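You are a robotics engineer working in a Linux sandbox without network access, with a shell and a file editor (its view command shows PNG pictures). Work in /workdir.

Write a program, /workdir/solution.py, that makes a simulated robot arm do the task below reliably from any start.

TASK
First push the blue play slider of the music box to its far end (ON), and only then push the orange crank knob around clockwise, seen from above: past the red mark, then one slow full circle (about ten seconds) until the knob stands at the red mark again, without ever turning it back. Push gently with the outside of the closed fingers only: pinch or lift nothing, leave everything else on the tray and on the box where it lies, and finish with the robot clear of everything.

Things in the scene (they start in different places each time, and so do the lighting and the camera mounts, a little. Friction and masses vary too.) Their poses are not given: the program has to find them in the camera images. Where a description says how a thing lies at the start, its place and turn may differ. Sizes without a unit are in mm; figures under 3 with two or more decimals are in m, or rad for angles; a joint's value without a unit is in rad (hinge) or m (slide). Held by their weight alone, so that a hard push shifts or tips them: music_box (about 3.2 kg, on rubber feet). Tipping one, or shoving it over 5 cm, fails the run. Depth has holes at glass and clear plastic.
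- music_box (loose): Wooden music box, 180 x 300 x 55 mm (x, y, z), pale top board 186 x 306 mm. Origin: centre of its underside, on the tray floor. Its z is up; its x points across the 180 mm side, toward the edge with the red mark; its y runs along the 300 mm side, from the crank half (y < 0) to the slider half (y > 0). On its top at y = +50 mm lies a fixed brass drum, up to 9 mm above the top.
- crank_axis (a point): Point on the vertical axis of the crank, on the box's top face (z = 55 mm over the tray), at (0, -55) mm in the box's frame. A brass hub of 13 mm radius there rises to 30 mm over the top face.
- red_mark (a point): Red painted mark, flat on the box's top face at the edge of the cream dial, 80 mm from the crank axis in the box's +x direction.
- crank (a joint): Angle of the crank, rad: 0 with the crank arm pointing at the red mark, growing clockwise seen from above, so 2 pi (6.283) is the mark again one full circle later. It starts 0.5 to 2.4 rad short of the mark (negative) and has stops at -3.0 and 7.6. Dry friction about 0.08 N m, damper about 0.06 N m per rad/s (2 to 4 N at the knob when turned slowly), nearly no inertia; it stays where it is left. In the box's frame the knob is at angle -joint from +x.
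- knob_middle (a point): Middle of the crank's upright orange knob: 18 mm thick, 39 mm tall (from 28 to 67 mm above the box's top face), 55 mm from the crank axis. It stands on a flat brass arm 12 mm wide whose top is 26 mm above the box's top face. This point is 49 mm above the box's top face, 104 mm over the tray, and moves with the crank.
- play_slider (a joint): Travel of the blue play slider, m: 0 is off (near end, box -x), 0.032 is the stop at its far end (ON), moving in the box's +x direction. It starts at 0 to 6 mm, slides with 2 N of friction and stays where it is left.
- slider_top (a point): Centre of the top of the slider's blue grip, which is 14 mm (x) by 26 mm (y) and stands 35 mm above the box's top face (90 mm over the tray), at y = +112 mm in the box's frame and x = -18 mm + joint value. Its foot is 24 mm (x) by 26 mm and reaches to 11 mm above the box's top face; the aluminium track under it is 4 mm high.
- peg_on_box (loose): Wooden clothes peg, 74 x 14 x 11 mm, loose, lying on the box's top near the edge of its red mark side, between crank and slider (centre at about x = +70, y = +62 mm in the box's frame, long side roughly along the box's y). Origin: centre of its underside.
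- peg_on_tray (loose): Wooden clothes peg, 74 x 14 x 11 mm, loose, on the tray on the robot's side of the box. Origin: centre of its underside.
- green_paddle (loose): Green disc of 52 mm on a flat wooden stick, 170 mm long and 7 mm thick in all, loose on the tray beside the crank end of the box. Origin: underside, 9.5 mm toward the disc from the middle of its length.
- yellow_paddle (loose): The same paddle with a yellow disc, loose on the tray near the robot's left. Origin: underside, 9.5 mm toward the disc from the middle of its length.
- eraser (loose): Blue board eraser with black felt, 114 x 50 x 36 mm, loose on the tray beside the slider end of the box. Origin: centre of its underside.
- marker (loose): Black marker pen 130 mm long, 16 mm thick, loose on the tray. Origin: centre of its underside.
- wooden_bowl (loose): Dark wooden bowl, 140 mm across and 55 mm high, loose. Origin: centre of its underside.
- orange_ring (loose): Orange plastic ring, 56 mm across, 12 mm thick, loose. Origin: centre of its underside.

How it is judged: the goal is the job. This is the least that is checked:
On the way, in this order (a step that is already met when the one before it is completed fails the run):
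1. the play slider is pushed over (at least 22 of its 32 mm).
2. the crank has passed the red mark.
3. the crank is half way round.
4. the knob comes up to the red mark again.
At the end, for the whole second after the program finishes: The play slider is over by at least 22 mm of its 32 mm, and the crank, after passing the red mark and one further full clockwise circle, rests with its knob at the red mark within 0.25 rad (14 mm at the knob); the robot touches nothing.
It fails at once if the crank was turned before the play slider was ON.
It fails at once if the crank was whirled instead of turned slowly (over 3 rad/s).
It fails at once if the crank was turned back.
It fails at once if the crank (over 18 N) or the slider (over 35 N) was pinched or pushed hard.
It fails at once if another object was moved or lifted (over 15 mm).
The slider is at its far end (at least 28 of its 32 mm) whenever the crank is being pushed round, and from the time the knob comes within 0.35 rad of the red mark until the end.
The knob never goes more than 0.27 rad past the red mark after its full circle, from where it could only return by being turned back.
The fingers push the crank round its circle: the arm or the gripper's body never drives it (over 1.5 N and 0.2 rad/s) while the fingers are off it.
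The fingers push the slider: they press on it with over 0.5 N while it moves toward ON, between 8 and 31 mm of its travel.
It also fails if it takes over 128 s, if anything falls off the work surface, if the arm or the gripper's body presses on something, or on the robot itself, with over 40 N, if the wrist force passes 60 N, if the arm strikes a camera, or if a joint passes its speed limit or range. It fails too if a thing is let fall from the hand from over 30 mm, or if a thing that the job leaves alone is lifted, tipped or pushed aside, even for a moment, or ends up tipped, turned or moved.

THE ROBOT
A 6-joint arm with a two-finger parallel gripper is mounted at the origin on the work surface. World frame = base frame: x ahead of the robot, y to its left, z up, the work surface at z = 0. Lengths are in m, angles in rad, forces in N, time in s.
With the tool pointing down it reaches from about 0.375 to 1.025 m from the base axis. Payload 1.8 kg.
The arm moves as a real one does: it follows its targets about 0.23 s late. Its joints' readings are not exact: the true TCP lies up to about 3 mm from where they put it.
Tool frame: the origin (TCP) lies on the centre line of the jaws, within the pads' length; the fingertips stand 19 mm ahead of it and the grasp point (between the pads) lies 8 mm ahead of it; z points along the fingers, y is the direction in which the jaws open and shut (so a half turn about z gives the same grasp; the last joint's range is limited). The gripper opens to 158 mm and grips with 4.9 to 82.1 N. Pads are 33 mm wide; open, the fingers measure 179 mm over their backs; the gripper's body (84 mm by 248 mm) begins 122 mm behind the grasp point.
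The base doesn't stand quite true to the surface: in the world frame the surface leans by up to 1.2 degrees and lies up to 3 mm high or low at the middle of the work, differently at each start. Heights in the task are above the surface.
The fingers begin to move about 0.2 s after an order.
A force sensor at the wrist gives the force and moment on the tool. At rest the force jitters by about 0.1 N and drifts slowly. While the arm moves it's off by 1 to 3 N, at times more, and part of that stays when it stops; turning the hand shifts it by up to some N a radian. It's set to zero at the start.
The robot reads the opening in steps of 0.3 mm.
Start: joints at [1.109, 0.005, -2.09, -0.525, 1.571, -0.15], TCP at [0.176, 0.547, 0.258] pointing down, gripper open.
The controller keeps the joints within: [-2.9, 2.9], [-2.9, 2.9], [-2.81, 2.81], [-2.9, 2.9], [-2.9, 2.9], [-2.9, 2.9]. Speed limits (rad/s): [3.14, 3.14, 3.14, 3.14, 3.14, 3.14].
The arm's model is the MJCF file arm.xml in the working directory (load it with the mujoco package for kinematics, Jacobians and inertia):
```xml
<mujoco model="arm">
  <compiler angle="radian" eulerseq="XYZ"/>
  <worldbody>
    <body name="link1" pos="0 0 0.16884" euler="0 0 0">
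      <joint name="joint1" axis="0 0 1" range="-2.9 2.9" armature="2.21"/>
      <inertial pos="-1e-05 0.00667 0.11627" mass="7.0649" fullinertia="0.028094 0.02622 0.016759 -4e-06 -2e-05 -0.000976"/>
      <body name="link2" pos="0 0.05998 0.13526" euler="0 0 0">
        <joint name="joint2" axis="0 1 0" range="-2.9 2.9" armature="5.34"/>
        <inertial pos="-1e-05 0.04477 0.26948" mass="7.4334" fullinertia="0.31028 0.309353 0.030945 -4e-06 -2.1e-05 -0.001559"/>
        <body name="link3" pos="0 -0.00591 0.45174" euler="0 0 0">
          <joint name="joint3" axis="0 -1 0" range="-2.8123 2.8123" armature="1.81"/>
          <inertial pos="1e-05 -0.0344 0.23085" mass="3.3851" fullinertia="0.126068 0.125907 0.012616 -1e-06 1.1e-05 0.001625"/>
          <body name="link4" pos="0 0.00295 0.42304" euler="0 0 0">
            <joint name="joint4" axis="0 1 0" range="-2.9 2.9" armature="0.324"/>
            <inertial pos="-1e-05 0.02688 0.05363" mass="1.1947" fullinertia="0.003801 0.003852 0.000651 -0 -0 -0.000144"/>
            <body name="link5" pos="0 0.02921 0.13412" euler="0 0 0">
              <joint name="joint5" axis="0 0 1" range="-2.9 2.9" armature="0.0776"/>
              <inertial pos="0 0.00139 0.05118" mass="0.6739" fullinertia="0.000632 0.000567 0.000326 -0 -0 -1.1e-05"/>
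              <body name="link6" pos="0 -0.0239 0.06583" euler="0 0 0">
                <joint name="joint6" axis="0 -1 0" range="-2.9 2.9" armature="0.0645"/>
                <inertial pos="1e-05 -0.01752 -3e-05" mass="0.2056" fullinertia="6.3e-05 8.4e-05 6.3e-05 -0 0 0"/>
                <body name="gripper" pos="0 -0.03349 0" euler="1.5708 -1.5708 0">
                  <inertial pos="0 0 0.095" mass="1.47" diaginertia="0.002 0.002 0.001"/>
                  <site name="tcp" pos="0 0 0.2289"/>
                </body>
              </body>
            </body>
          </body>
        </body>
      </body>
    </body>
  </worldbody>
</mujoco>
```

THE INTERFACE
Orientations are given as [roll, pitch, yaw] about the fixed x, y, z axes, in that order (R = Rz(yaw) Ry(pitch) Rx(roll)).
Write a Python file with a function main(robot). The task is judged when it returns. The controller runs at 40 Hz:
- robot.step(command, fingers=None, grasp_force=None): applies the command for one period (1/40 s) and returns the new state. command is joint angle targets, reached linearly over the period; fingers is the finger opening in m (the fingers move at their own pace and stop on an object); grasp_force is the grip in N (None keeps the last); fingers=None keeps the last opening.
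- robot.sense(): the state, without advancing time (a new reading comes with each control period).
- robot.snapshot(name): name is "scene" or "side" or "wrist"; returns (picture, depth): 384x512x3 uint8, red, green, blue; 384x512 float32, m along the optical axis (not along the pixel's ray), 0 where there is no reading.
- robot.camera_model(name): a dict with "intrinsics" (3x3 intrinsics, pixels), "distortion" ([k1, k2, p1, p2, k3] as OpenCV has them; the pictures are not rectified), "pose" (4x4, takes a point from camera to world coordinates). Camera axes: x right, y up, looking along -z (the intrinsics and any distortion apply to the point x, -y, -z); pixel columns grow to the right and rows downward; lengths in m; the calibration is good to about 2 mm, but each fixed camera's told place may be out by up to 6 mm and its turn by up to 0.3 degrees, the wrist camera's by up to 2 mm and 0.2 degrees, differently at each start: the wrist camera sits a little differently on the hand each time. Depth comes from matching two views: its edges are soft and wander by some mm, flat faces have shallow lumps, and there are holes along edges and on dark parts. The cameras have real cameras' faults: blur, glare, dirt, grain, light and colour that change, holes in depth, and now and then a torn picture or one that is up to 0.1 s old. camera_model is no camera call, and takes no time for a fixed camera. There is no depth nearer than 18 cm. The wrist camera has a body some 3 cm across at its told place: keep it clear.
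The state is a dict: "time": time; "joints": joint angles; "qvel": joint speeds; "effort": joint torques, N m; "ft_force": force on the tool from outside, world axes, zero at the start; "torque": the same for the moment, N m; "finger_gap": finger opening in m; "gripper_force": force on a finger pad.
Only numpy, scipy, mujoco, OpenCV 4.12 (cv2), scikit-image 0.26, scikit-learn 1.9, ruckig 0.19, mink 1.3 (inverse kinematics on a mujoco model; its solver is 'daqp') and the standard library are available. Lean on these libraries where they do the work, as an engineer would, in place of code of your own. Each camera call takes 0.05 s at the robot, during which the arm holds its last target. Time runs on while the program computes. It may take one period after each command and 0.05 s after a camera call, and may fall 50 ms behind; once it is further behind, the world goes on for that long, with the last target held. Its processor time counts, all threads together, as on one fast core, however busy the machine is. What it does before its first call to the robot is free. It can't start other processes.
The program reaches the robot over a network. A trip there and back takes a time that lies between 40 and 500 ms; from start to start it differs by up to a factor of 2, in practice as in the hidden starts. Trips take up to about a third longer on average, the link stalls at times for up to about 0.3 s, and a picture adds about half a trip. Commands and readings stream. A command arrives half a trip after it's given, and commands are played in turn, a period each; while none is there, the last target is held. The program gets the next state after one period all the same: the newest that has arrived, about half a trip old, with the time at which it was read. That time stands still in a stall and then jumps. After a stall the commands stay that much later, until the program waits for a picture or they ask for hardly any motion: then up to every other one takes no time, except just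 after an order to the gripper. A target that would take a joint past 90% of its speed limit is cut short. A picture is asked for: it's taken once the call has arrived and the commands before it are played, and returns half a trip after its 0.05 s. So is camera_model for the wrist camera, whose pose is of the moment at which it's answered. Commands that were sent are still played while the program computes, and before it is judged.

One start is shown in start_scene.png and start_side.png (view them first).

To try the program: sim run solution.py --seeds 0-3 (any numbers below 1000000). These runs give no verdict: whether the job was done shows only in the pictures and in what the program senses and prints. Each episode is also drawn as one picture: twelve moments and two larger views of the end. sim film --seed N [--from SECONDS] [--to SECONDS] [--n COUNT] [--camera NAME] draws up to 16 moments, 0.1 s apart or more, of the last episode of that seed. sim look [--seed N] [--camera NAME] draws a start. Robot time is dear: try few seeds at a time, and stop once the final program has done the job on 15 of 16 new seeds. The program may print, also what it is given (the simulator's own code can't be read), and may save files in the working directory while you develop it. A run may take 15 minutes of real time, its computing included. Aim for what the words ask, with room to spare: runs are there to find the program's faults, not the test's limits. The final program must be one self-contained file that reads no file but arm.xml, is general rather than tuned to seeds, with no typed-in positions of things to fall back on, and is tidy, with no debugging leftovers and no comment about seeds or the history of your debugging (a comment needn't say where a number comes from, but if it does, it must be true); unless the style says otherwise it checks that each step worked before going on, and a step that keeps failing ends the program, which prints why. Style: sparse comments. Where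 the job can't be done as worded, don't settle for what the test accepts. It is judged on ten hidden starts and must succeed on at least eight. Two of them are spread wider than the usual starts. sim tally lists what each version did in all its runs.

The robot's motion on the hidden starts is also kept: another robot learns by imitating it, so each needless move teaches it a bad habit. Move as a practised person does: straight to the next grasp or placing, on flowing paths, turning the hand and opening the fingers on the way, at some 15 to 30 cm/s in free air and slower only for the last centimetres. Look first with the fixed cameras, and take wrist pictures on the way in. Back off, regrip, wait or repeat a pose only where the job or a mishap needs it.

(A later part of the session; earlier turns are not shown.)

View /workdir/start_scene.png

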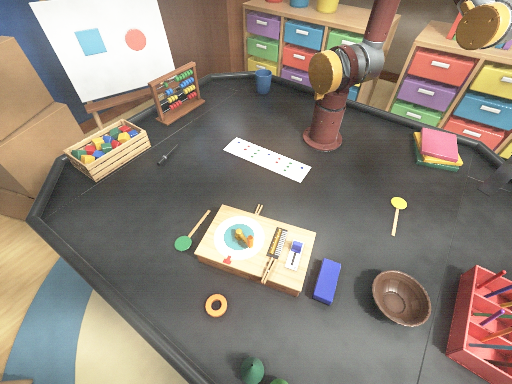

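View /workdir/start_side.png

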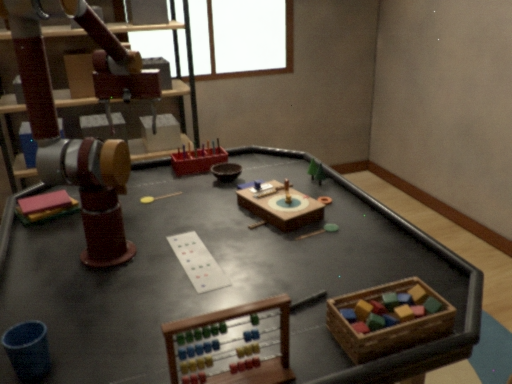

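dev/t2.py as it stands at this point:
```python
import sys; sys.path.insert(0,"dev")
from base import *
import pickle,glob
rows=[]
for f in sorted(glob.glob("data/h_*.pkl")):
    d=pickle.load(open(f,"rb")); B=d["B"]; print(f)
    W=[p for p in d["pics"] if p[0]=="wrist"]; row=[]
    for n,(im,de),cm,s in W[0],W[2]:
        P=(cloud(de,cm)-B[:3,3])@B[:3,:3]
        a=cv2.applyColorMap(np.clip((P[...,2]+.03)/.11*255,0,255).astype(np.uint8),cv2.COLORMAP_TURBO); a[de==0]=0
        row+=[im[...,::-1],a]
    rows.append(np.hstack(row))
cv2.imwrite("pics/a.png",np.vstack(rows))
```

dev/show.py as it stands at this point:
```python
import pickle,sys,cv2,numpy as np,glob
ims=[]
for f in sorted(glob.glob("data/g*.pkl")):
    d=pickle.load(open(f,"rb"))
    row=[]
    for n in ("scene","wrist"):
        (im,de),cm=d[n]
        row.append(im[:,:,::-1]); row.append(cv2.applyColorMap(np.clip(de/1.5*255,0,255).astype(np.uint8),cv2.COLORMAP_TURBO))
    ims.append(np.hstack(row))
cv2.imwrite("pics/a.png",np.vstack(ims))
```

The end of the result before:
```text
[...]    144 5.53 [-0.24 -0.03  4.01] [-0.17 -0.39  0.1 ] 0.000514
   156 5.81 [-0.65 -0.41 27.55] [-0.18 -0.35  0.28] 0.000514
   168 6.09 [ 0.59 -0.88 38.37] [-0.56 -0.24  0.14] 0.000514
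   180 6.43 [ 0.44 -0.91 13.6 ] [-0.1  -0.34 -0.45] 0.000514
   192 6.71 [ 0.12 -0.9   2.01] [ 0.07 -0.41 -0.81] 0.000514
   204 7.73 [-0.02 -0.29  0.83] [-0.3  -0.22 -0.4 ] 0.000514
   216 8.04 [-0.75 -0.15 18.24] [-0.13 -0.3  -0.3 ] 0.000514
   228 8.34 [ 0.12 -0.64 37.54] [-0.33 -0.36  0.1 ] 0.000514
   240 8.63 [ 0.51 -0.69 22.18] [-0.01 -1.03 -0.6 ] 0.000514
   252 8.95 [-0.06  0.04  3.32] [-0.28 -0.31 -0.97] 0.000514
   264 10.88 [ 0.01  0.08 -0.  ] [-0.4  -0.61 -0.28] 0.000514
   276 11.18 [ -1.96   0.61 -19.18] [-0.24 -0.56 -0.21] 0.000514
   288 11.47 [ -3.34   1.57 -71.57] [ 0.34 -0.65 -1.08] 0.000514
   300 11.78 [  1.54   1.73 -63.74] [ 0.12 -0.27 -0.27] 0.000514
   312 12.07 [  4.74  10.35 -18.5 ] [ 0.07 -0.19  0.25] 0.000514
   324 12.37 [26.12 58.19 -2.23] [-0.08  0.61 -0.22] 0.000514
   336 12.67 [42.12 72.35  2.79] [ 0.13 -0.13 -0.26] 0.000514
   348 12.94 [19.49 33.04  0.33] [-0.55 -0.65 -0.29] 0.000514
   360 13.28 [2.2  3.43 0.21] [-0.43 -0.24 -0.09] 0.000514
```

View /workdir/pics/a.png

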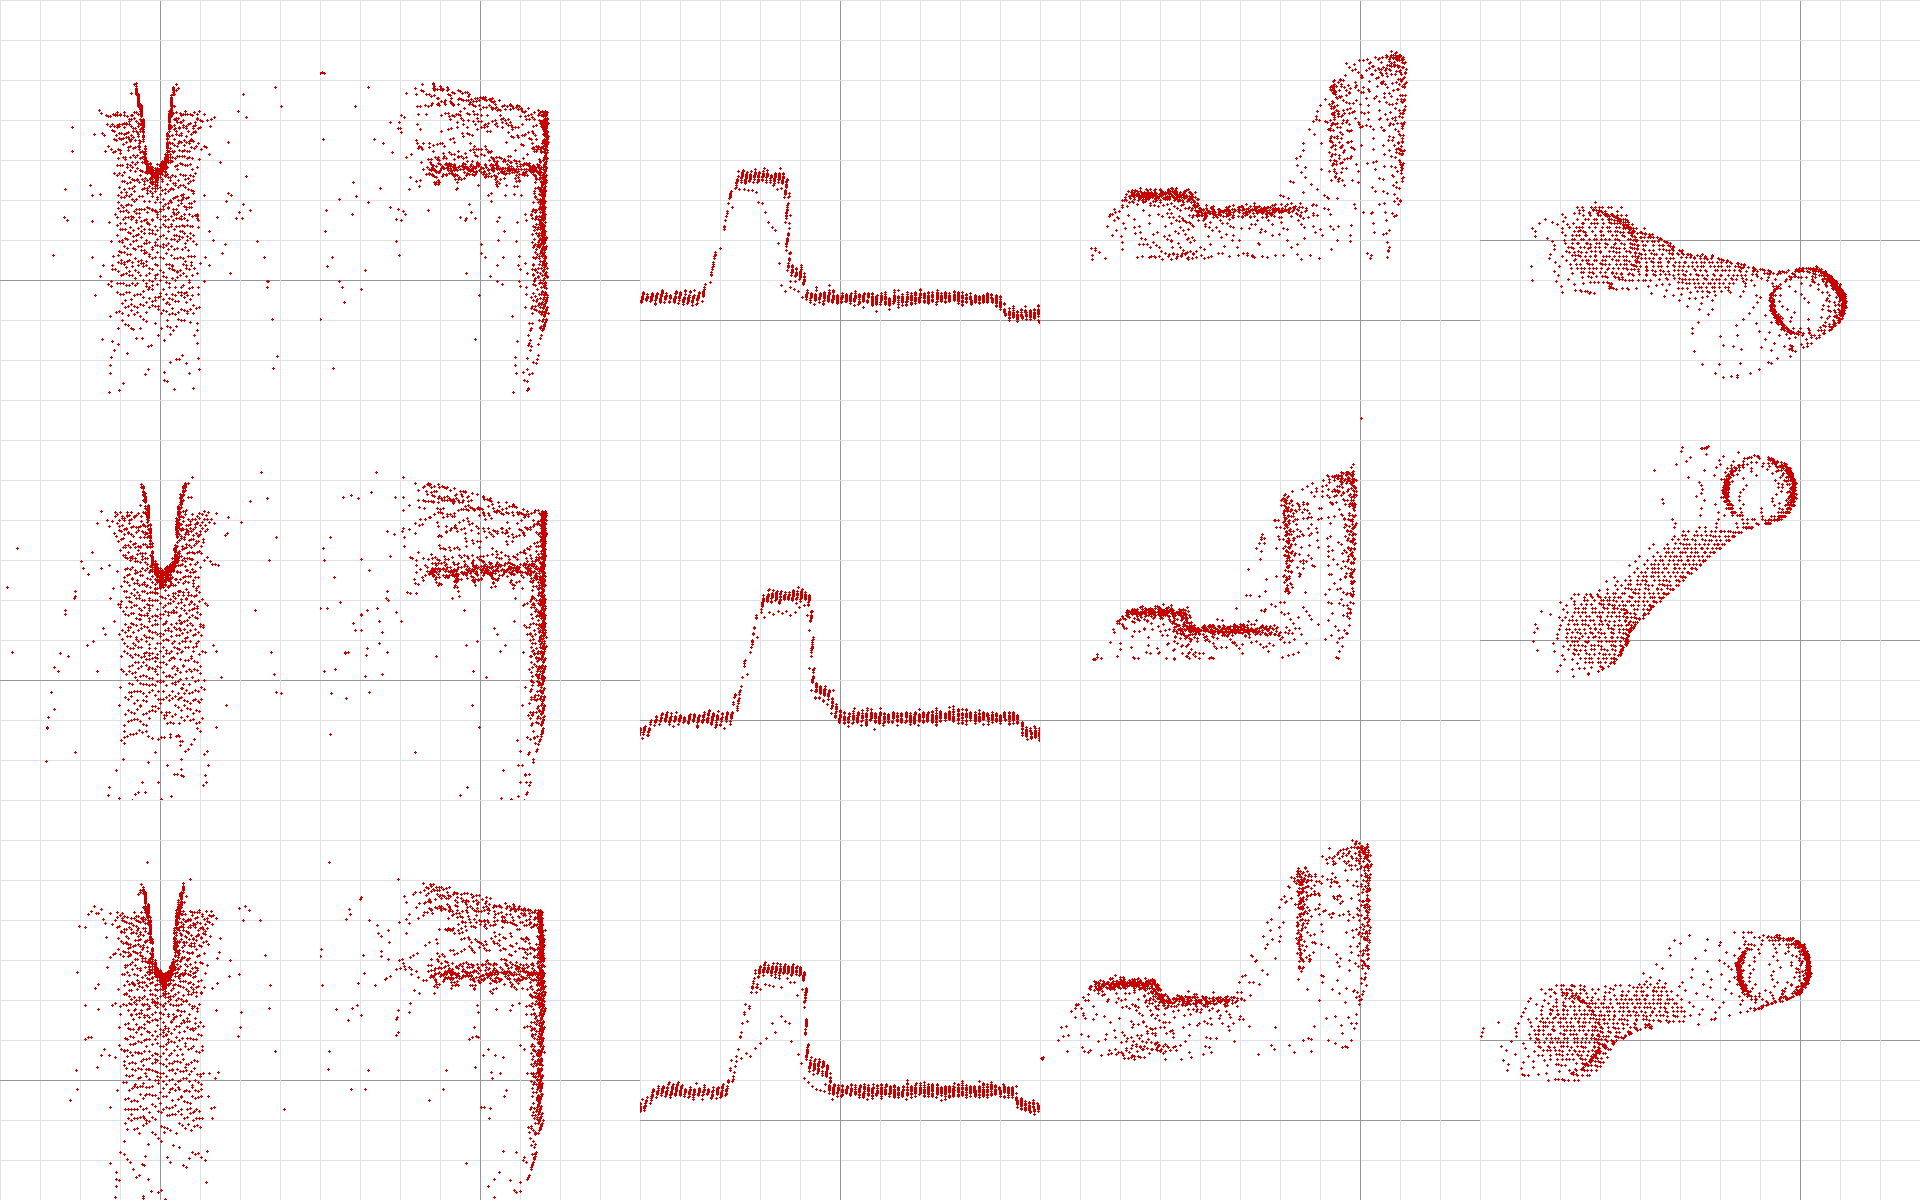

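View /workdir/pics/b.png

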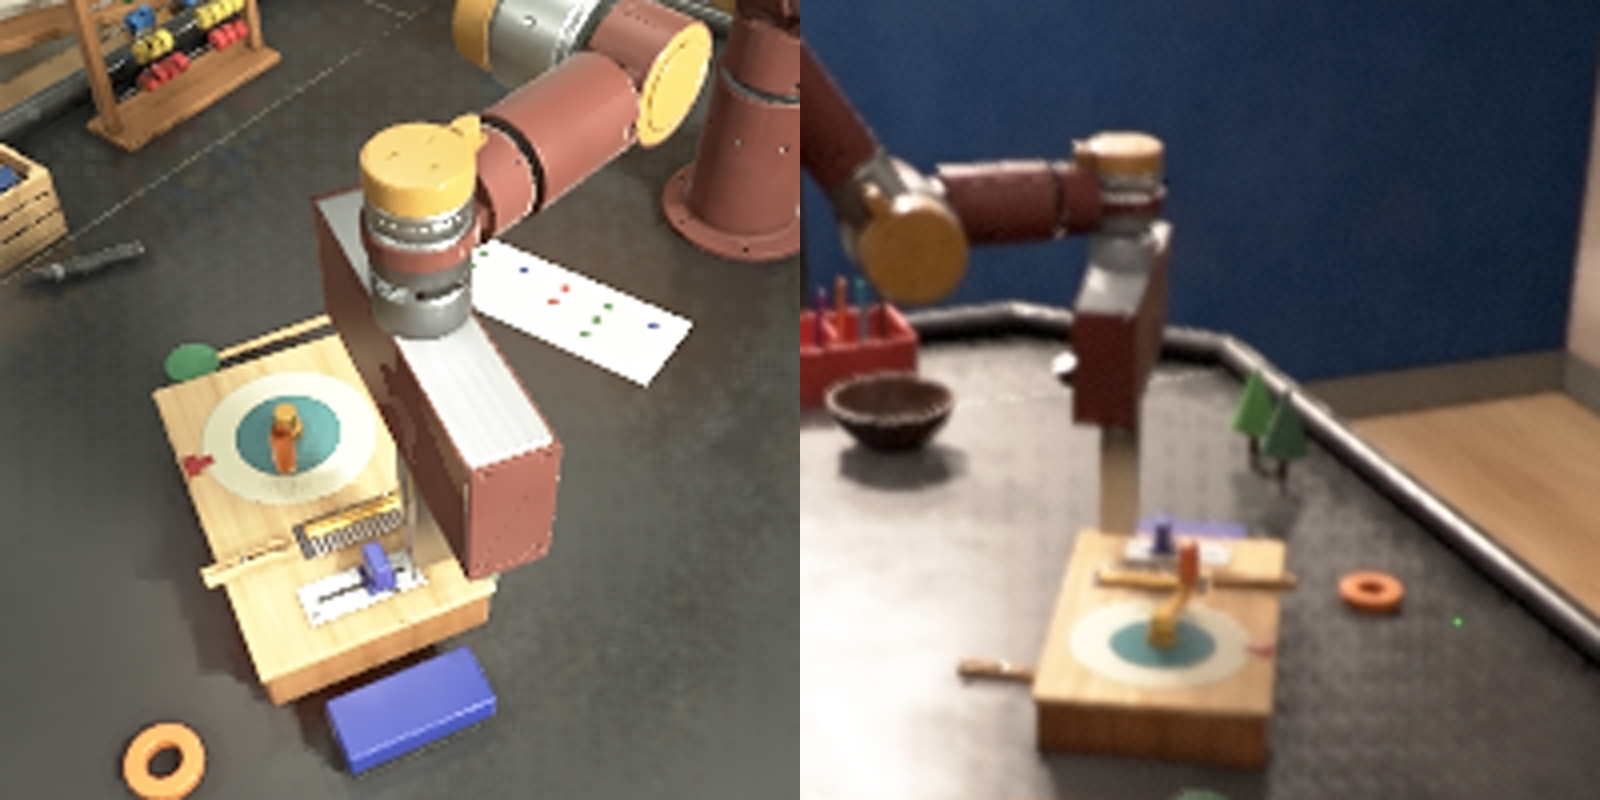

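```bash
cd /workdir; cat > dev/opt.py <<'E'
import numpy as np, itertools
H=np.array([16.5,10.5]); r=9; R=55
def sd(p): return np.linalg.norm(np.maximum(np.abs(p)-H,0),axis=-1)-r
def knob(a): return R*np.stack([np.cos(a),-np.sin(a)],-1)
def path(a,c0,A,A2):
    t=np.stack([-np.sin(a),-np.cos(a)],-1); out=knob(a)/R
    l=c0+A*np.sin(2*a)+A2*np.cos(2*a)
    lo=np.zeros_like(a); hi=lo+50
    for _ in range(30):
        d=(lo+hi)/2; ins=sd(t*d[:,None]-out*l[:,None])<0; lo=np.where(ins,d,lo); hi=np.where(ins,hi,d)
    return knob(a)-t*d[:,None]+out*l[:,None]
a=np.linspace(0,2*np.pi,400)
def worst(par,E=4):
    w={.3:0,1.:0}; sp=0; err=0
    for e in [(0,0)]+[(E*np.cos(x),E*np.sin(x)) for x in np.arange(8)*np.pi/4]:
        c=path(a,*par)+e; lo=a-.3; hi=a+.6
        for _ in range(30):
            b=(lo+hi)/2; ins=sd(knob(b)-c)<0; lo=np.where(ins,b,lo); hi=np.where(ins,hi,b)
        m=knob(b)-c; n=np.sign(m)*np.maximum(abs(m)-H,0); n/=np.linalg.norm(n,axis=1)[:,None]
        t=np.stack([-np.sin(b),-np.cos(b)],-1); p=knob(b)-r*n; db=np.gradient(b,a)
        slip=np.c_[p[:,1],-p[:,0]]*db[:,None]-np.gradient(c,a,axis=0); ee=np.c_[-n[:,1],n[:,0]]
        s=np.sign((slip*ee).sum(1))
        for mu in w:
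            f=n-mu*s[:,None]*ee; w[mu]=max(w[mu],(np.hypot(1,mu)/np.maximum((f*t).sum(1),1e-2)).max())
        sp=max(sp,db.max())
    return w[.3],w[1.],sp
res=[]
for par in itertools.product([0,2,4,6,8],[-6,-3,0,3,6],[-4,-2,0,2,4]):
    res.append((par,np.round(worst(par),2)))
res.sort(key=lambda x:x[1][1])
for x in res[:14]:print(x)
print([x for x in res if x[0][1:]==(0,0)])
E
python dev/opt.py
```

```text
((8, 6, 0), array([1.53, 2.65, 1.4 ]))
((8, 3, 2), array([1.49, 2.66, 1.39]))
((8, 3, 4), array([1.47, 2.82, 1.44]))
((8, 6, -2), array([1.47, 2.83, 1.44]))
((8, 0, 4), array([1.6 , 2.95, 1.52]))
((8, 3, 0), array([1.58, 3.02, 1.35]))
((8, 6, -4), array([1.5 , 3.09, 1.49]))
((6, 6, -2), array([1.39, 3.3 , 1.39]))
((6, 3, 2), array([1.39, 3.31, 1.37]))
((6, 3, 4), array([1.4 , 3.39, 1.41]))
((8, 3, -2), array([1.76, 3.4 , 1.36]))
((6, 6, 0), array([1.41, 3.45, 1.35]))
((8, 0, 2), array([1.71, 3.5 , 1.49]))
((6, 6, -4), array([1.43, 3.57, 1.44]))
[((8, 0, 0), array([1.89, 4.03, 1.45])), ((6, 0, 0), array([1.63, 5.65, 1.39])), ((4, 0, 0), array([1.78, 9.66, 1.34])), ((2, 0, 0), array([ 1.99, 31.42,  1.31])), ((0, 0, 0), array([  2.27, 141.42,   1.34]))]
```

```bash
cd /workdir; cat > solution.py <<'E'
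"""Push the music box's play slider ON, then push its crank once round to the red mark.

The box frame used here has its origin in the middle of the box's top face. The hand keeps
one orientation over the box: fingers down, wrist camera on the red mark's side.
"""
from collections import deque

import cv2
import mink
import mujoco
import numpy as np
from scipy.optimize import brentq, least_squares

DT = 1 / 40
TURN = 2 * np.pi

BOX_HEIGHT = 0.055
BOARD_HALF = np.array([0.093, 0.153])
CRANK_AXIS = np.array([0.0, -0.055])
CRANK_RADIUS = 0.055
KNOB_RADIUS = 0.009
SLIDER_OFF = np.array([-0.018, 0.112])
SLIDER_HALF = 0.007
SLIDER_TRAVEL = 0.032
SLIDER_ON = 0.030

FINGERS_HALF = np.array([0.0165, 0.0105])
TIP_AHEAD = 0.019
HAND_IN_BOX = np.diag([1.0, -1.0, -1.0])

# Fingertip heights over the box's top.
LOOK_Z, CLEAR_Z, CRANK_Z, SLIDER_Z, LEAVE_Z = 0.12, 0.09, 0.040, 0.020, 0.14
STANDOFF = 0.010
FAST, NEAR, PUSH, CREEP = 0.25, 0.09, 0.03, 0.003
CRANK_RATE = TURN / 10
MARK_TOLERANCE = 0.12
STOP_FORCE, FORCE_LIMIT = 6.0, 14.0
TRIES = 3


class Failure(Exception):
    """A step that can't be completed."""


class NotSeen(Exception):
    """A picture that doesn't show what was looked for."""


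# ---------------------------------------------------------------- seeing

def pixel_rays(camera):
    rows, cols = np.mgrid[:384, :512]
    pixels = np.stack([cols, rows], -1).reshape(-1, 1, 2).astype(np.float32)
    xy = cv2.undistortPoints(pixels, camera["intrinsics"], camera["distortion"]).reshape(384, 512, 2)
    return np.dstack([xy[..., 0], -xy[..., 1], -np.ones((384, 512), np.float32)])


def transform(pose, points):
    return points @ pose[:3, :3].T + pose[:3, 3]


def camera_points(rays, depth):
    return rays * np.where(depth > 0, depth, np.nan)[..., None]


def planar_pose(x, y, yaw, z=0.0):
    pose = np.eye(4)
    pose[:2, :2] = [[np.cos(yaw), -np.sin(yaw)], [np.sin(yaw), np.cos(yaw)]]
    pose[:3, 3] = x, y, z
    return pose


def level_on(points):
    """Pose whose xy plane is the nearly level plane that most of the points lie in."""
    if len(points) < 300:
        raise NotSeen("too little of a flat surface")
    points = points[::1 + len(points) // 4000]
    design = np.c_[points[:, :2], np.ones(len(points))]
    fit = np.array([0.0, 0.0, np.median(points[:, 2])])
    for gate in (0.012, 0.006, 0.004, 0.003):
        near = np.abs(design @ fit - points[:, 2]) < gate
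        fit = np.linalg.lstsq(design[near], points[near, 2], rcond=None)[0]
    x, z = np.array([1.0, 0.0, fit[0]]), np.array([-fit[0], -fit[1], 1.0])
    x, z = x / np.linalg.norm(x), z / np.linalg.norm(z)
    pose = np.eye(4)
    pose[:3] = np.c_[x, np.cross(z, x), z, [0.0, 0.0, fit[2]]]
    return pose


def find_box(world):
    """Rough box frame from a fixed camera: a board-sized patch at the box's height."""
    reach, cell = 1.2, 0.004
    points = world[(np.hypot(world[..., 0], world[..., 1]) < reach - 0.05) & (np.abs(world[..., 2]) < 0.2)]
    tray = level_on(points[np.abs(points[:, 2]) < 0.025])
    points = transform(np.linalg.inv(tray), points) - [0.0, 0.0, BOX_HEIGHT]

    grid = np.zeros((round(2 * reach / cell),) * 2, np.uint8)
    cols, rows = ((points[np.abs(points[:, 2]) < 0.008, :2] + reach) / cell).astype(int).T
    grid[rows, cols] = 1
    grid = cv2.morphologyEx(grid, cv2.MORPH_CLOSE, np.ones((4, 4), np.uint8), anchor=(1, 1))
    grid = cv2.morphologyEx(grid, cv2.MORPH_OPEN, np.ones((7, 7), np.uint8))

    raised = points[(points[:, 2] > 0.015) & (points[:, 2] < 0.04)]
    for outline in cv2.findContours(grid, cv2.RETR_EXTERNAL, cv2.CHAIN_APPROX_SIMPLE)[0]:
        centre, size, degrees = cv2.minAreaRect(outline)
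        if np.abs(np.sort(size) * cell - 2 * BOARD_HALF).max() > 0.035:
            continue
        x, y = (np.array(centre) + 0.5) * cell - reach
        yaw = np.radians(degrees + 90 * (size[0] > size[1]))
        # The hub tells the crank end from the slider end.
        hub = [np.sum(np.linalg.norm(raised[:, :2] - transform(planar_pose(x, y, a), np.r_[CRANK_AXIS, 0])[:2], axis=1) < 0.018)
               for a in (yaw, yaw + np.pi)]
        if max(hub) >= 5 + 2 * min(hub):
            return tray @ planar_pose(x, y, yaw + np.pi * np.argmax(hub), BOX_HEIGHT)
    raise NotSeen("the music box")


def refine_box(world, box):
    """Exact box frame from a close view: the top board's plane and edges."""
    points = transform(np.linalg.inv(box), world)
    inside = (np.abs(points[..., :2]) < BOARD_HALF - 0.012).all(-1)
    box = box @ level_on(points[inside & (np.abs(points[..., 2]) < 0.015)])

    points = transform(np.linalg.inv(box), world)
    beside_drop = cv2.dilate((points[..., 2] < -0.012).astype(np.uint8), np.ones((5, 5), np.uint8)) > 0
    edge = points[beside_drop & (np.abs(points[..., 2]) < 0.003)]
    edge = edge[np.abs((np.abs(edge[:, :2]) - BOARD_HALF).max(1)) < 0.025]
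    if len(edge) < 200:
        raise NotSeen("the box's edges")

    def outside(fit):
        return np.abs(transform(np.linalg.inv(planar_pose(*fit[:3])), edge)[:, :2]) - BOARD_HALF + fit[3]

    fit = np.zeros(4)
    for scale in (0.005, 0.001):
        fit = least_squares(lambda f: outside(f).max(1), fit, loss="cauchy", f_scale=scale).x
    long_edges, short_edges = (np.abs(outside(fit)) < 0.002).sum(0)
    if long_edges < 100 or short_edges < 40 or long_edges + short_edges < 0.6 * len(edge) or abs(fit[3]) > 0.004:
        raise NotSeen("the box's outline")
    return box @ planar_pose(*fit[:3])


def slider_travel(points):
    offset = points[..., :2] - SLIDER_OFF - [SLIDER_TRAVEL / 2, 0.0]
    grip = points[(np.abs(offset) < [0.03, 0.010]).all(-1) & (np.abs(points[..., 2] - 0.035) < 0.003)]
    if len(grip) < 60:
        raise NotSeen("the slider")
    back, front = np.percentile(grip[:, 0], [5, 95])
    if not 0.008 < front - back < 0.018:
        raise NotSeen("the slider's whole grip")
    return (back + front) / 2 - SLIDER_OFF[0]


def outward(angle):
    return np.array([np.cos(angle), -np.sin(angle)])


def onward(angle):
    return outward(angle + np.pi / 2)


def crank_angle(points):
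    """The knob's angle from the red mark, in -pi..pi."""
    offset = points[..., :2] - CRANK_AXIS
    on_circle = np.abs(np.linalg.norm(offset, axis=-1) - CRANK_RADIUS) < 0.016
    knob = offset[on_circle & (points[..., 2] > 0.040) & (points[..., 2] < 0.070)]
    if len(knob) < 60:
        raise NotSeen("the knob")
    x, y = least_squares(lambda c: np.linalg.norm(knob - c, axis=1) - KNOB_RADIUS, np.median(knob, axis=0),
                         loss="cauchy", f_scale=0.0015).x
    if abs(np.hypot(x, y) - CRANK_RADIUS) > 0.005:
        raise NotSeen("the knob on its circle")
    return np.arctan2(-y, x)


# ---------------------------------------------------------------- moving

def legs(start, *stages):
    """Samples of straight legs, each a (goal, speed)."""
    path = [np.asarray(start, float)]
    for goal, speed in stages:
        count = int(np.ceil(np.linalg.norm(goal - path[-1]) / (speed * DT)))
        path.extend(np.linspace(path[-1], goal, count + 1)[1:])
    return np.array(path)


def smooth(path, seconds=0.4):
    """Ease a sampled path in and out and round its corners."""
    window = np.hanning(round(seconds / DT) + 2)[1:-1]
    padded = np.pad(path, ((len(window) - 1,) * 2, (0, 0)), mode="edge")
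    return np.column_stack([np.convolve(column, window / window.sum(), "valid") for column in padded.T])


class Arm:
    """Moves the closed fingertips along paths given in the box frame, and looks at the box."""

    def __init__(self):
        model = mujoco.MjModel.from_xml_path("arm.xml")
        self.kinematics = mink.Configuration(model)
        self.task = mink.FrameTask("tcp", "site", position_cost=1.0, orientation_cost=0.3)
        self.limits = [mink.ConfigurationLimit(model)]
        self.forces = deque(maxlen=3)
        self.rest_force = np.zeros(3)
        self.robot = self.box = self.joints = self.rays = self.mount = None

    def connect(self, robot):
        self.robot = robot
        camera = robot.camera_model("wrist")
        self.joints = np.array(robot.sense()["joints"])
        self.mount = np.linalg.inv(self.tool_pose(self.joints)) @ camera["pose"]
        self.rays = pixel_rays(camera)

    def tool_pose(self, joints):
        self.kinematics.update(joints)
        return self.kinematics.get_transform_frame_to_world("tcp", "site").as_matrix()

    def tip(self, joints=None):
        pose = np.linalg.inv(self.box) @ self.tool_pose(self.joints if joints is None else joints)
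        return transform(pose, np.array([0.0, 0.0, TIP_AHEAD]))

    def solve(self, tip):
        pose = np.eye(4)
        pose[:3] = np.c_[HAND_IN_BOX, tip + [0.0, 0.0, TIP_AHEAD]]
        self.task.set_target(mink.SE3.from_matrix(self.box @ pose))
        self.kinematics.update(self.joints)
        for _ in range(100):
            if np.abs(self.task.compute_error(self.kinematics)).max() < 2e-5:
                return self.kinematics.q
            step = mink.solve_ik(self.kinematics, [self.task], 1.0, "daqp", damping=1e-6, limits=self.limits)
            self.kinematics.integrate_inplace(step / max(1.0, np.abs(step).max() / 0.2), 1.0)
        raise Failure("the box is out of the arm's reach")

    def command(self, joints):
        self.joints = joints
        self.forces.append(self.robot.step(joints, fingers=0.0, grasp_force=20.0)["ft_force"])

    def push_force(self):
        """Force of the fingers on what they touch, in the box frame."""
        return (self.rest_force - np.mean(self.forces, axis=0)) @ self.box[:3, :3]

    def fly(self, tip):
        goal = self.solve(tip)
        seconds = max(np.linalg.norm(tip - self.tip()) / FAST, np.abs(goal - self.joints).max() / 1.0)
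        for joints in smooth(np.linspace(self.joints, goal, 2 + int(seconds / DT)), 0.7):
            self.command(joints)

    def follow(self, path, until=lambda: False):
        """Follow a path; True if the condition ended it early."""
        for tip in smooth(path):
            self.command(self.solve(tip))
            if until():
                return True
        return False

    def move(self, *stages):
        self.follow(legs(self.tip(), *stages))

    def look(self, *measures):
        """Update the box frame from a wrist picture and take the given measurements in it."""
        for _ in range(14):
            self.command(self.joints)
        for _ in range(TRIES + 1):
            depth = self.robot.snapshot("wrist")[1]
            state = self.robot.sense()
            self.rest_force = np.array(state["ft_force"])
            world = transform(self.tool_pose(state["joints"]) @ self.mount, camera_points(self.rays, depth))
            try:
                box = refine_box(world, self.box)
                points = transform(np.linalg.inv(box), world)
                values = [measure(points) for measure in measures]
            except NotSeen as error:
                missing = error
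            else:
                self.box = box
                return values
        raise Failure(f"the wrist camera doesn't show {missing}")


# ---------------------------------------------------------------- the job

def locate_box(robot):
    for name in ("scene", "scene", "side") * 2:
        camera = robot.camera_model(name)
        depth = robot.snapshot(name)[1]
        try:
            return find_box(transform(camera["pose"], camera_points(pixel_rays(camera), depth)))
        except NotSeen as error:
            missing = error
    raise Failure(f"the fixed cameras don't show {missing}")


def at(xy, z):
    return np.r_[xy[:2], z]


def behind_slider(travel):
    """Where the fingers' middle is when they touch the slider at this travel."""
    return SLIDER_OFF + [travel - SLIDER_HALF - FINGERS_HALF[0], 0.0]


def behind_knob(angle):
    """Where the fingers' middle is when they touch the knob from behind at this angle.

    They run a little outside the knob's circle, so that the knob rolls round their corners
    and doesn't wedge against a slanting face.
    """
    aside = (0.008 + 0.004 * np.sin(2 * angle + 0.4)) * outward(angle)

    def gap(lag):
        return np.linalg.norm(np.maximum(np.abs(lag * onward(angle) - aside) - FINGERS_HALF, 0.0)) - KNOB_RADIUS

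    return CRANK_AXIS + CRANK_RADIUS * outward(angle) + aside - brentq(gap, 0.0, 0.05) * onward(angle)


def before_knob(angle):
    return behind_knob(angle) - STANDOFF * onward(angle)


def push_slider(arm, travel, angle):
    """Push the slider until its stop is felt, then go on to hover behind the knob."""
    start = behind_slider(travel - STANDOFF)
    path = legs(arm.tip(), (at(start, 0.055), FAST), (at(start, SLIDER_Z), NEAR),
                (at(behind_slider(SLIDER_TRAVEL - 0.002), SLIDER_Z), PUSH),
                (at(behind_slider(SLIDER_TRAVEL + 0.002), SLIDER_Z), CREEP))
    arm.follow(path, until=lambda: np.linalg.norm(arm.push_force()) > STOP_FORCE)
    free = arm.tip() - [0.008, 0.0, 0.0]
    arm.move((free, NEAR), (at(free, CLEAR_Z), FAST), (at(before_knob(angle), CLEAR_Z + 0.01), FAST))


def push_crank(arm, angle):
    """Push the knob from this angle round to the mark at a full turn, then rise clear."""
    start = before_knob(angle)
    approach = legs(arm.tip(), (at(start, 0.075), FAST), (at(start, CRANK_Z), NEAR), (at(behind_knob(angle), CRANK_Z), PUSH))
    angles = np.linspace(angle, TURN, 2 + int((TURN - angle) / (CRANK_RATE * DT)))
    circle = [at(behind_knob(a), CRANK_Z) for a in angles] + [at(behind_knob(TURN), CRANK_Z)] * 10
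    free = before_knob(TURN)
    leave = legs(circle[-1], (at(free, CRANK_Z), NEAR), (at(free, LEAVE_Z), FAST))
    if arm.follow(np.vstack([approach, circle, leave]), until=lambda: np.linalg.norm(arm.push_force()) > FORCE_LIMIT):
        raise Failure("the crank resists")


def play(arm):
    arm.fly(at(behind_slider(-STANDOFF), LOOK_Z))
    travel, angle = arm.look(slider_travel, crank_angle)
    print(travel, angle)
    push_slider(arm, travel, angle)
    travel, angle = arm.look(slider_travel, crank_angle)
    print(travel, angle)
    push_crank(arm, angle)
    print(arm.look(slider_travel, crank_angle))


def main(robot):
    arm = Arm()
    try:
        arm.box = locate_box(robot)
        arm.connect(robot)
        play(arm)
    except Failure as error:
        print(f"Stopped: {error}.")
E
cat > dev/t4.py <<'E'
import sys; sys.path.insert(0,".")
from solution import *
import pickle,glob,time
np.set_printoptions(precision=2,suppress=True,linewidth=200)
for f in sorted(glob.glob("data/h_*.pkl")):
    d=pickle.load(open(f,"rb")); print(f)
    n,(im,de),cm,s=d["pics"][0]; t=time.process_time()
    B0=find_box(transform(cm["pose"],camera_points(pixel_rays(cm),de))); print(time.process_time()-t)
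    for n,(im,de),cm,s in d["pics"]:
        W=transform(cm["pose"],camera_points(pixel_rays(cm),de)); t=time.process_time()
        try:
            if n!="wrist":
                B=find_box(W); D=np.linalg.inv(B0)@B; print(n,D[:3,3]*1e3,np.degrees(D[1,0])); continue
            B=refine_box(W,B0); D=np.linalg.inv(B0)@B; P=transform(np.linalg.inv(B),W)
            hub=P[(np.linalg.norm(P[...,:2]-CRANK_AXIS,axis=-1)<.018)&(abs(P[...,2]-.030)<.002)].mean(0)
            print(n,D[:3,3]*1e3,np.degrees(D[[1,2,2],[0,0,1]]),"hub",hub*1e3,round(slider_travel(P)*1e3,2),round(crank_angle(P),3),round(time.process_time()-t,3))
        except NotSeen as e: print(n,"notseen",e)
E
OMP_NUM_THREADS=1 python dev/t4.py
```

```text
data/h_510_188.pkl
0.063543609
scene [0. 0. 0.] -1.56485863898068e-15
wrist [2.34 5.48 2.07] [ 0.96 -0.24  0.03] hub [ -0.57 -53.78  29.26] 2.5 -1.823 0.07
scene [ 0.03  0.28 -0.08] 0.172056473837138
side [-8.4  -0.55 -3.14] -0.30636254951856706
wrist [2.22 5.45 1.88] [ 0.98 -0.25  0.04] hub [ -0.36 -53.7   29.19] 2.96 -1.82 0.076
wrist [2.13 5.35 1.87] [ 0.94 -0.26 -0.07] hub [ -0.17 -53.44  29.06] 2.91 -1.818 0.069
scene [-1.33  0.01 -0.01] -1.0050371624141412
side [-8.14 -0.46 -3.09] -1.847225892560684
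wrist [1.05 4.97 2.2 ] [ 0.99 -0.21  0.08] hub [ -0.06 -54.5   29.24] 3.11 -1.818 0.069
data/h_547_33.pkl
0.04152175199999997
scene [-0.  0.  0.] 3.3613957719870757e-15
wrist [ 2.29  9.2  -2.92] [0.52 0.16 0.1 ] hub [ -0.21 -53.83  29.6 ] 5.64 -0.852 0.067
scene [ 2.2  -0.13 -0.13] -0.5785949511661482
side [ 0.41 10.7  -5.92] -3.3176056346130602
wrist [ 2.14  9.3  -2.99] [0.53 0.12 0.08] hub [ -0.22 -53.92  29.4 ] 5.32 -0.857 0.069
wrist [ 2.17  9.19 -2.8 ] [0.54 0.14 0.07] hub [ -0.33 -53.85  29.44] 5.51 -0.859 0.068
scene [ 6.57  0.3  -0.17] -2.1989789905182757
side [ 0.52 -0.27 -6.23] -2.676859313372965
wrist [ 0.87  9.53 -2.49] [0.45 0.18 0.15] hub [  0.26 -54.53  29.53] 5.58 -0.84 0.07
data/h_596_-86.pkl
0.04087096099999998
scene [-0.  0.  0.] 1.472359407620831e-15
wrist [2.22 1.42 4.22] [ 1.03  0.05 -0.32] hub [  0.09 -53.88  29.26] 4.36 -1.261 0.067
scene [-0.82 -0.03 -0.21] 0.00044471534666339904
side [7.68 3.43 8.28] 0.4967103816904224
wrist [1.9  1.61 4.12] [ 1.07  0.03 -0.38] hub [ -0.28 -54.05  29.19] 4.44 -1.264 0.068
wrist [2.02 1.86 4.25] [ 1.07  0.   -0.4 ] hub [ -0.2  -54.17  29.12] 4.51 -1.265 0.068
scene [14.45  0.68  0.06] 1.1186975464840523
side [9.76 0.83 7.96] 0.0045228581719990325
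wrist [1.32 1.24 4.01] [ 1.03  0.07 -0.27] hub [ -0.37 -54.12  29.36] 4.11 -1.286 0.067
```

```bash
cd /workdir; sed -i 's/np.ones((4, 4), np.uint8), anchor=(1, 1))/np.ones((5, 5), np.uint8))/' solution.py
cat > dev/logged.py <<'E'
import sys,pickle,numpy as np
S={"__name__":"sol"}; exec(compile(open("solution.py").read(),"solution.py","exec"),S)
class R:
    def __init__(s,r): s.r=r; s.log=[]; s.pics=[]; s.arm=None
    def step(s,q,**k):
        st=s.r.step(q,**k); s.log.append((np.array(q),st,s.arm.box,s.arm.rest_force)); return st
    def sense(s): return s.r.sense()
    def camera_model(s,n): return s.r.camera_model(n)
    def snapshot(s,n):
        p=s.r.snapshot(n); s.pics.append((n,p,s.r.camera_model(n) if n!="wrist" else None,s.r.sense(),len(s.log))); return p
A=S["Arm"]; arm=A(); S["Arm"]=lambda:arm
def main(robot):
    r=R(robot); r.arm=arm
    try: S["main"](r)
    finally:
        n=f"data/r_{arm.box[0,3]*1e3:.0f}_{arm.box[1,3]*1e3:.0f}.pkl"; print(n,"yaw",np.arctan2(arm.box[1,0],arm.box[0,0]).round(2))
        pickle.dump(dict(log=r.log,pics=r.pics,mount=arm.mount,rays=arm.rays),open(n,"wb"))
E
cat > dev/plot.py <<'E'
import sys; sys.path.insert(0,".")
from solution import *
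import pickle
np.set_printoptions(precision=2,suppress=True,linewidth=200)
arm=Arm(); ims=[]
for f in sys.argv[2:]:
    d=pickle.load(open(f,"rb")); rows=[]
    for q,s,B,f0 in d["log"]:
        arm.box=B; rows.append(np.r_[s["time"],arm.tip(q)*1e3,arm.tip(s["joints"])*1e3,(f0-s["ft_force"])@B[:3,:3]])
    a=np.array(rows)
    if sys.argv[1]=="v":
        for r in a[(a[:,6]<24)][::2]: print(r)
    im=np.full((400,1800,3),255,np.uint8); X=lambda t:t*50
    for g in range(-8,14,2): cv2.line(im,(0,250-g*18),(1800,250-g*18),(220,)*3 if g else (100,)*3); cv2.putText(im,str(g),(0,250-g*18),0,.4,(0,0,0))
    for t in range(0,36,2): cv2.line(im,(t*50,0),(t*50,400),(230,)*3); cv2.putText(im,str(t),(t*50,395),0,.4,(0,0,0))
    v=np.r_[0,np.linalg.norm(np.diff(a[:,1:4],axis=0),axis=1)*40]/25
    for y,c in((a[:,7],(0,0,255)),(a[:,8],(0,160,0)),(a[:,9],(255,0,0)),(np.linalg.norm(a[:,7:9],axis=1),(0,0,0)),(v,(200,0,200))):
        cv2.polylines(im,[np.c_[X(a[:,0]),250-y*18].astype(np.int32)],False,c)
    cv2.putText(im,f,(1400,20),0,.6,(0,0,0)); ims.append(im)
cv2.imwrite("pics/a.png",np.vstack(ims))
E
sim run dev/logged.py --seeds 0; python dev/plot.py v data/r_*.pkl
```

View /workdir/pics/a.png

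```text
seed 0: ran (26.15 s, 0.07 s of it while the program computed)
  peaks (forces smoothed over 0.04 s; joint_speed as a share of its limit): {'wrist_N': 10.43, 'joint_speed': 0.19}
  printed:
    0.005189884817958672 -0.8495583252170668
    0.03198983681270721 -0.8725894234460224
    [np.float64(0.03174604838585594), np.float64(-0.001235908562301313)]
    data/r_549_36.pkl yaw -0.56
seed 0 drawn, picture: /workdir/pics/film_6_0.png
1 run
[  5.99 -28.16 112.    20.   -44.21 112.11  23.45  -0.26  -0.48  -0.24]
[  6.04 -26.68 112.    20.   -43.87 112.24  22.06   0.    -0.4   -0.58]
[  6.09 -25.2  112.    20.   -43.5  111.64  20.62  -0.03  -0.35   0.01]
[  6.14 -23.72 112.    20.   -43.12 110.83  19.27   0.21   0.26  -0.14]
[  6.19 -22.24 112.    20.   -42.42 110.44  18.39   0.41   0.55   0.49]
[  6.24 -20.76 112.    20.   -40.63 110.73  18.49   0.5    0.34   0.2 ]
[  6.3  -19.28 112.    20.   -37.84 111.37  19.27  -0.01   0.44  -0.48]
[  6.35 -17.8  112.    20.   -35.95 111.83  19.66   1.79   0.92  -1.12]
[  6.4  -16.32 112.    20.   -34.72 111.98  19.49   2.59   1.1   -0.71]
[  6.44 -14.88 112.    20.   -33.28 111.97  19.49   2.47   1.29  -0.32]
[  6.48 -13.59 112.    20.   -31.76 111.97  19.52   2.22   1.55   0.18]
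[  6.53 -12.55 112.    20.   -29.99 112.07  19.57   2.14   1.9    0.46]
[  6.58 -11.81 112.    20.   -28.21 112.44  19.84   2.28   1.31   0.74]
[  6.64 -11.36 112.    20.   -26.05 112.83  20.24   1.85   0.83   0.51]
[  6.7  -11.11 112.    20.   -24.29 112.86  20.3    1.9    0.4    0.18]
[  6.73 -10.94 112.    20.   -23.31 112.85  20.32   1.99   0.73   0.34]
[  6.78 -10.8  112.    20.   -21.86 112.85  20.32   2.39   0.82   0.26]
[  6.82 -10.65 112.    20.   -20.87 112.81  20.32   2.02   0.46   0.65]
[  6.87 -10.5  112.    20.   -19.52 112.8   20.33   2.31   0.16   0.18]
[  6.94 -10.35 112.    20.   -17.48 112.76  20.34   2.23   0.01  -0.01]
[  6.98 -10.2  112.    20.   -16.39 112.77  20.34   2.2   -0.06  -0.01]
[  7.03 -10.06 112.    20.   -15.16 112.74  20.34   1.64   0.12   0.23]
[  7.08  -9.91 112.    20.   -14.07 112.72  20.34   1.86  -0.38   0.12]
[  7.14  -9.76 112.    20.   -13.05 112.7   20.35   2.08  -0.62  -0.39]
[  7.19  -9.61 112.    20.   -12.38 112.69  20.35   2.    -0.81  -0.38]
[  7.24  -9.46 112.    20.   -11.88 112.67  20.33   1.92  -1.1   -0.03]
[  7.3   -9.31 112.    20.   -11.42 112.67  20.33   1.92  -0.97  -0.18]
[  7.35  -9.17 112.    20.   -11.12 112.66  20.33   1.84  -1.27  -0.47]
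[  7.39  -9.02 112.    20.   -10.88 112.65  20.35   1.93  -1.14  -0.53]
[  7.42  -8.87 112.    20.   -10.73 112.63  20.34   2.    -1.17  -0.24]
[  7.49  -8.72 112.    20.   -10.46 112.61  20.33   1.83  -1.35  -0.51]
[  7.54  -8.57 112.    20.   -10.28 112.6   20.33   1.93  -1.82  -0.61]
[  7.59  -8.43 112.    20.   -10.09 112.51  20.31   1.81  -1.51  -0.59]
[  7.65  -8.28 112.    20.    -9.85 112.39  20.29   1.75  -1.35  -0.77]
[  7.69  -8.13 112.    20.    -9.79 112.38  20.26   2.42  -1.38  -1.65]
[  7.74  -7.98 112.    20.    -9.78 112.39  20.23   3.11  -0.95  -2.22]
[  7.8   -7.84 112.    20.    -9.76 112.42  20.21   3.73  -0.78  -3.02]
[  7.84  -7.71 112.    20.    -9.74 112.41  20.16   4.05  -0.51  -3.37]
[  7.89  -7.61 112.    20.    -9.74 112.42  20.06   4.31  -0.53  -3.5 ]
[  7.93  -7.55 112.    20.    -9.71 112.42  20.01   4.91  -0.54  -3.82]
[  7.99  -7.53 112.    20.    -9.7  112.43  19.96   5.72   0.1   -4.46]
[  8.04  -7.57 112.    20.    -9.69 112.44  19.86   6.05  -0.17  -4.48]
[  8.09  -7.89 112.    20.    -9.68 112.43  19.78   6.31  -0.18  -4.88]
[  8.14  -8.75 112.    20.14  -9.66 112.46  19.78   6.87   0.3   -5.67]
[  8.19 -10.2  112.    21.05  -9.66 112.46  19.73   6.92   0.13  -5.47]
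[  8.2  -11.98 112.    23.7   -9.65 112.47  19.72   6.85   0.18  -5.25]
[  8.24 -13.65 111.99  28.86  -9.66 112.49  19.64   7.19   0.25  -5.58]
[  8.3  -14.83 111.99  36.69  -9.64 112.49  19.62   7.75   0.6   -6.1 ]
[  8.4  -15.38 112.    46.69  -9.65 112.53  19.5    7.99   0.73  -6.14]
[  8.43 -15.48 111.86  57.82  -9.63 112.52  19.5    8.18   0.73  -6.26]
[  8.47 -15.22 110.94  68.64  -9.64 112.53  19.5    8.48   0.92  -6.84]
[  8.53 -14.46 108.28  77.92  -9.62 112.53  19.51   8.53   0.81  -6.68]
[  8.58 -13.01 103.1   84.94  -9.62 112.52  19.5    8.51   0.7   -6.56]
[  8.63 -10.74  95.24  89.58  -9.64 112.53  19.5    8.41   0.86  -6.45]
[  8.68  -7.87  85.2   92.25  -9.68 112.48  19.45   6.73  -0.44  -5.09]
[  8.75  -4.65  73.9   93.8   -9.84 110.91  19.9    1.51  -2.62   1.32]
[  8.8   -1.31  62.2   95.    -9.95 108.09  22.16   0.19   0.72   2.58]
```

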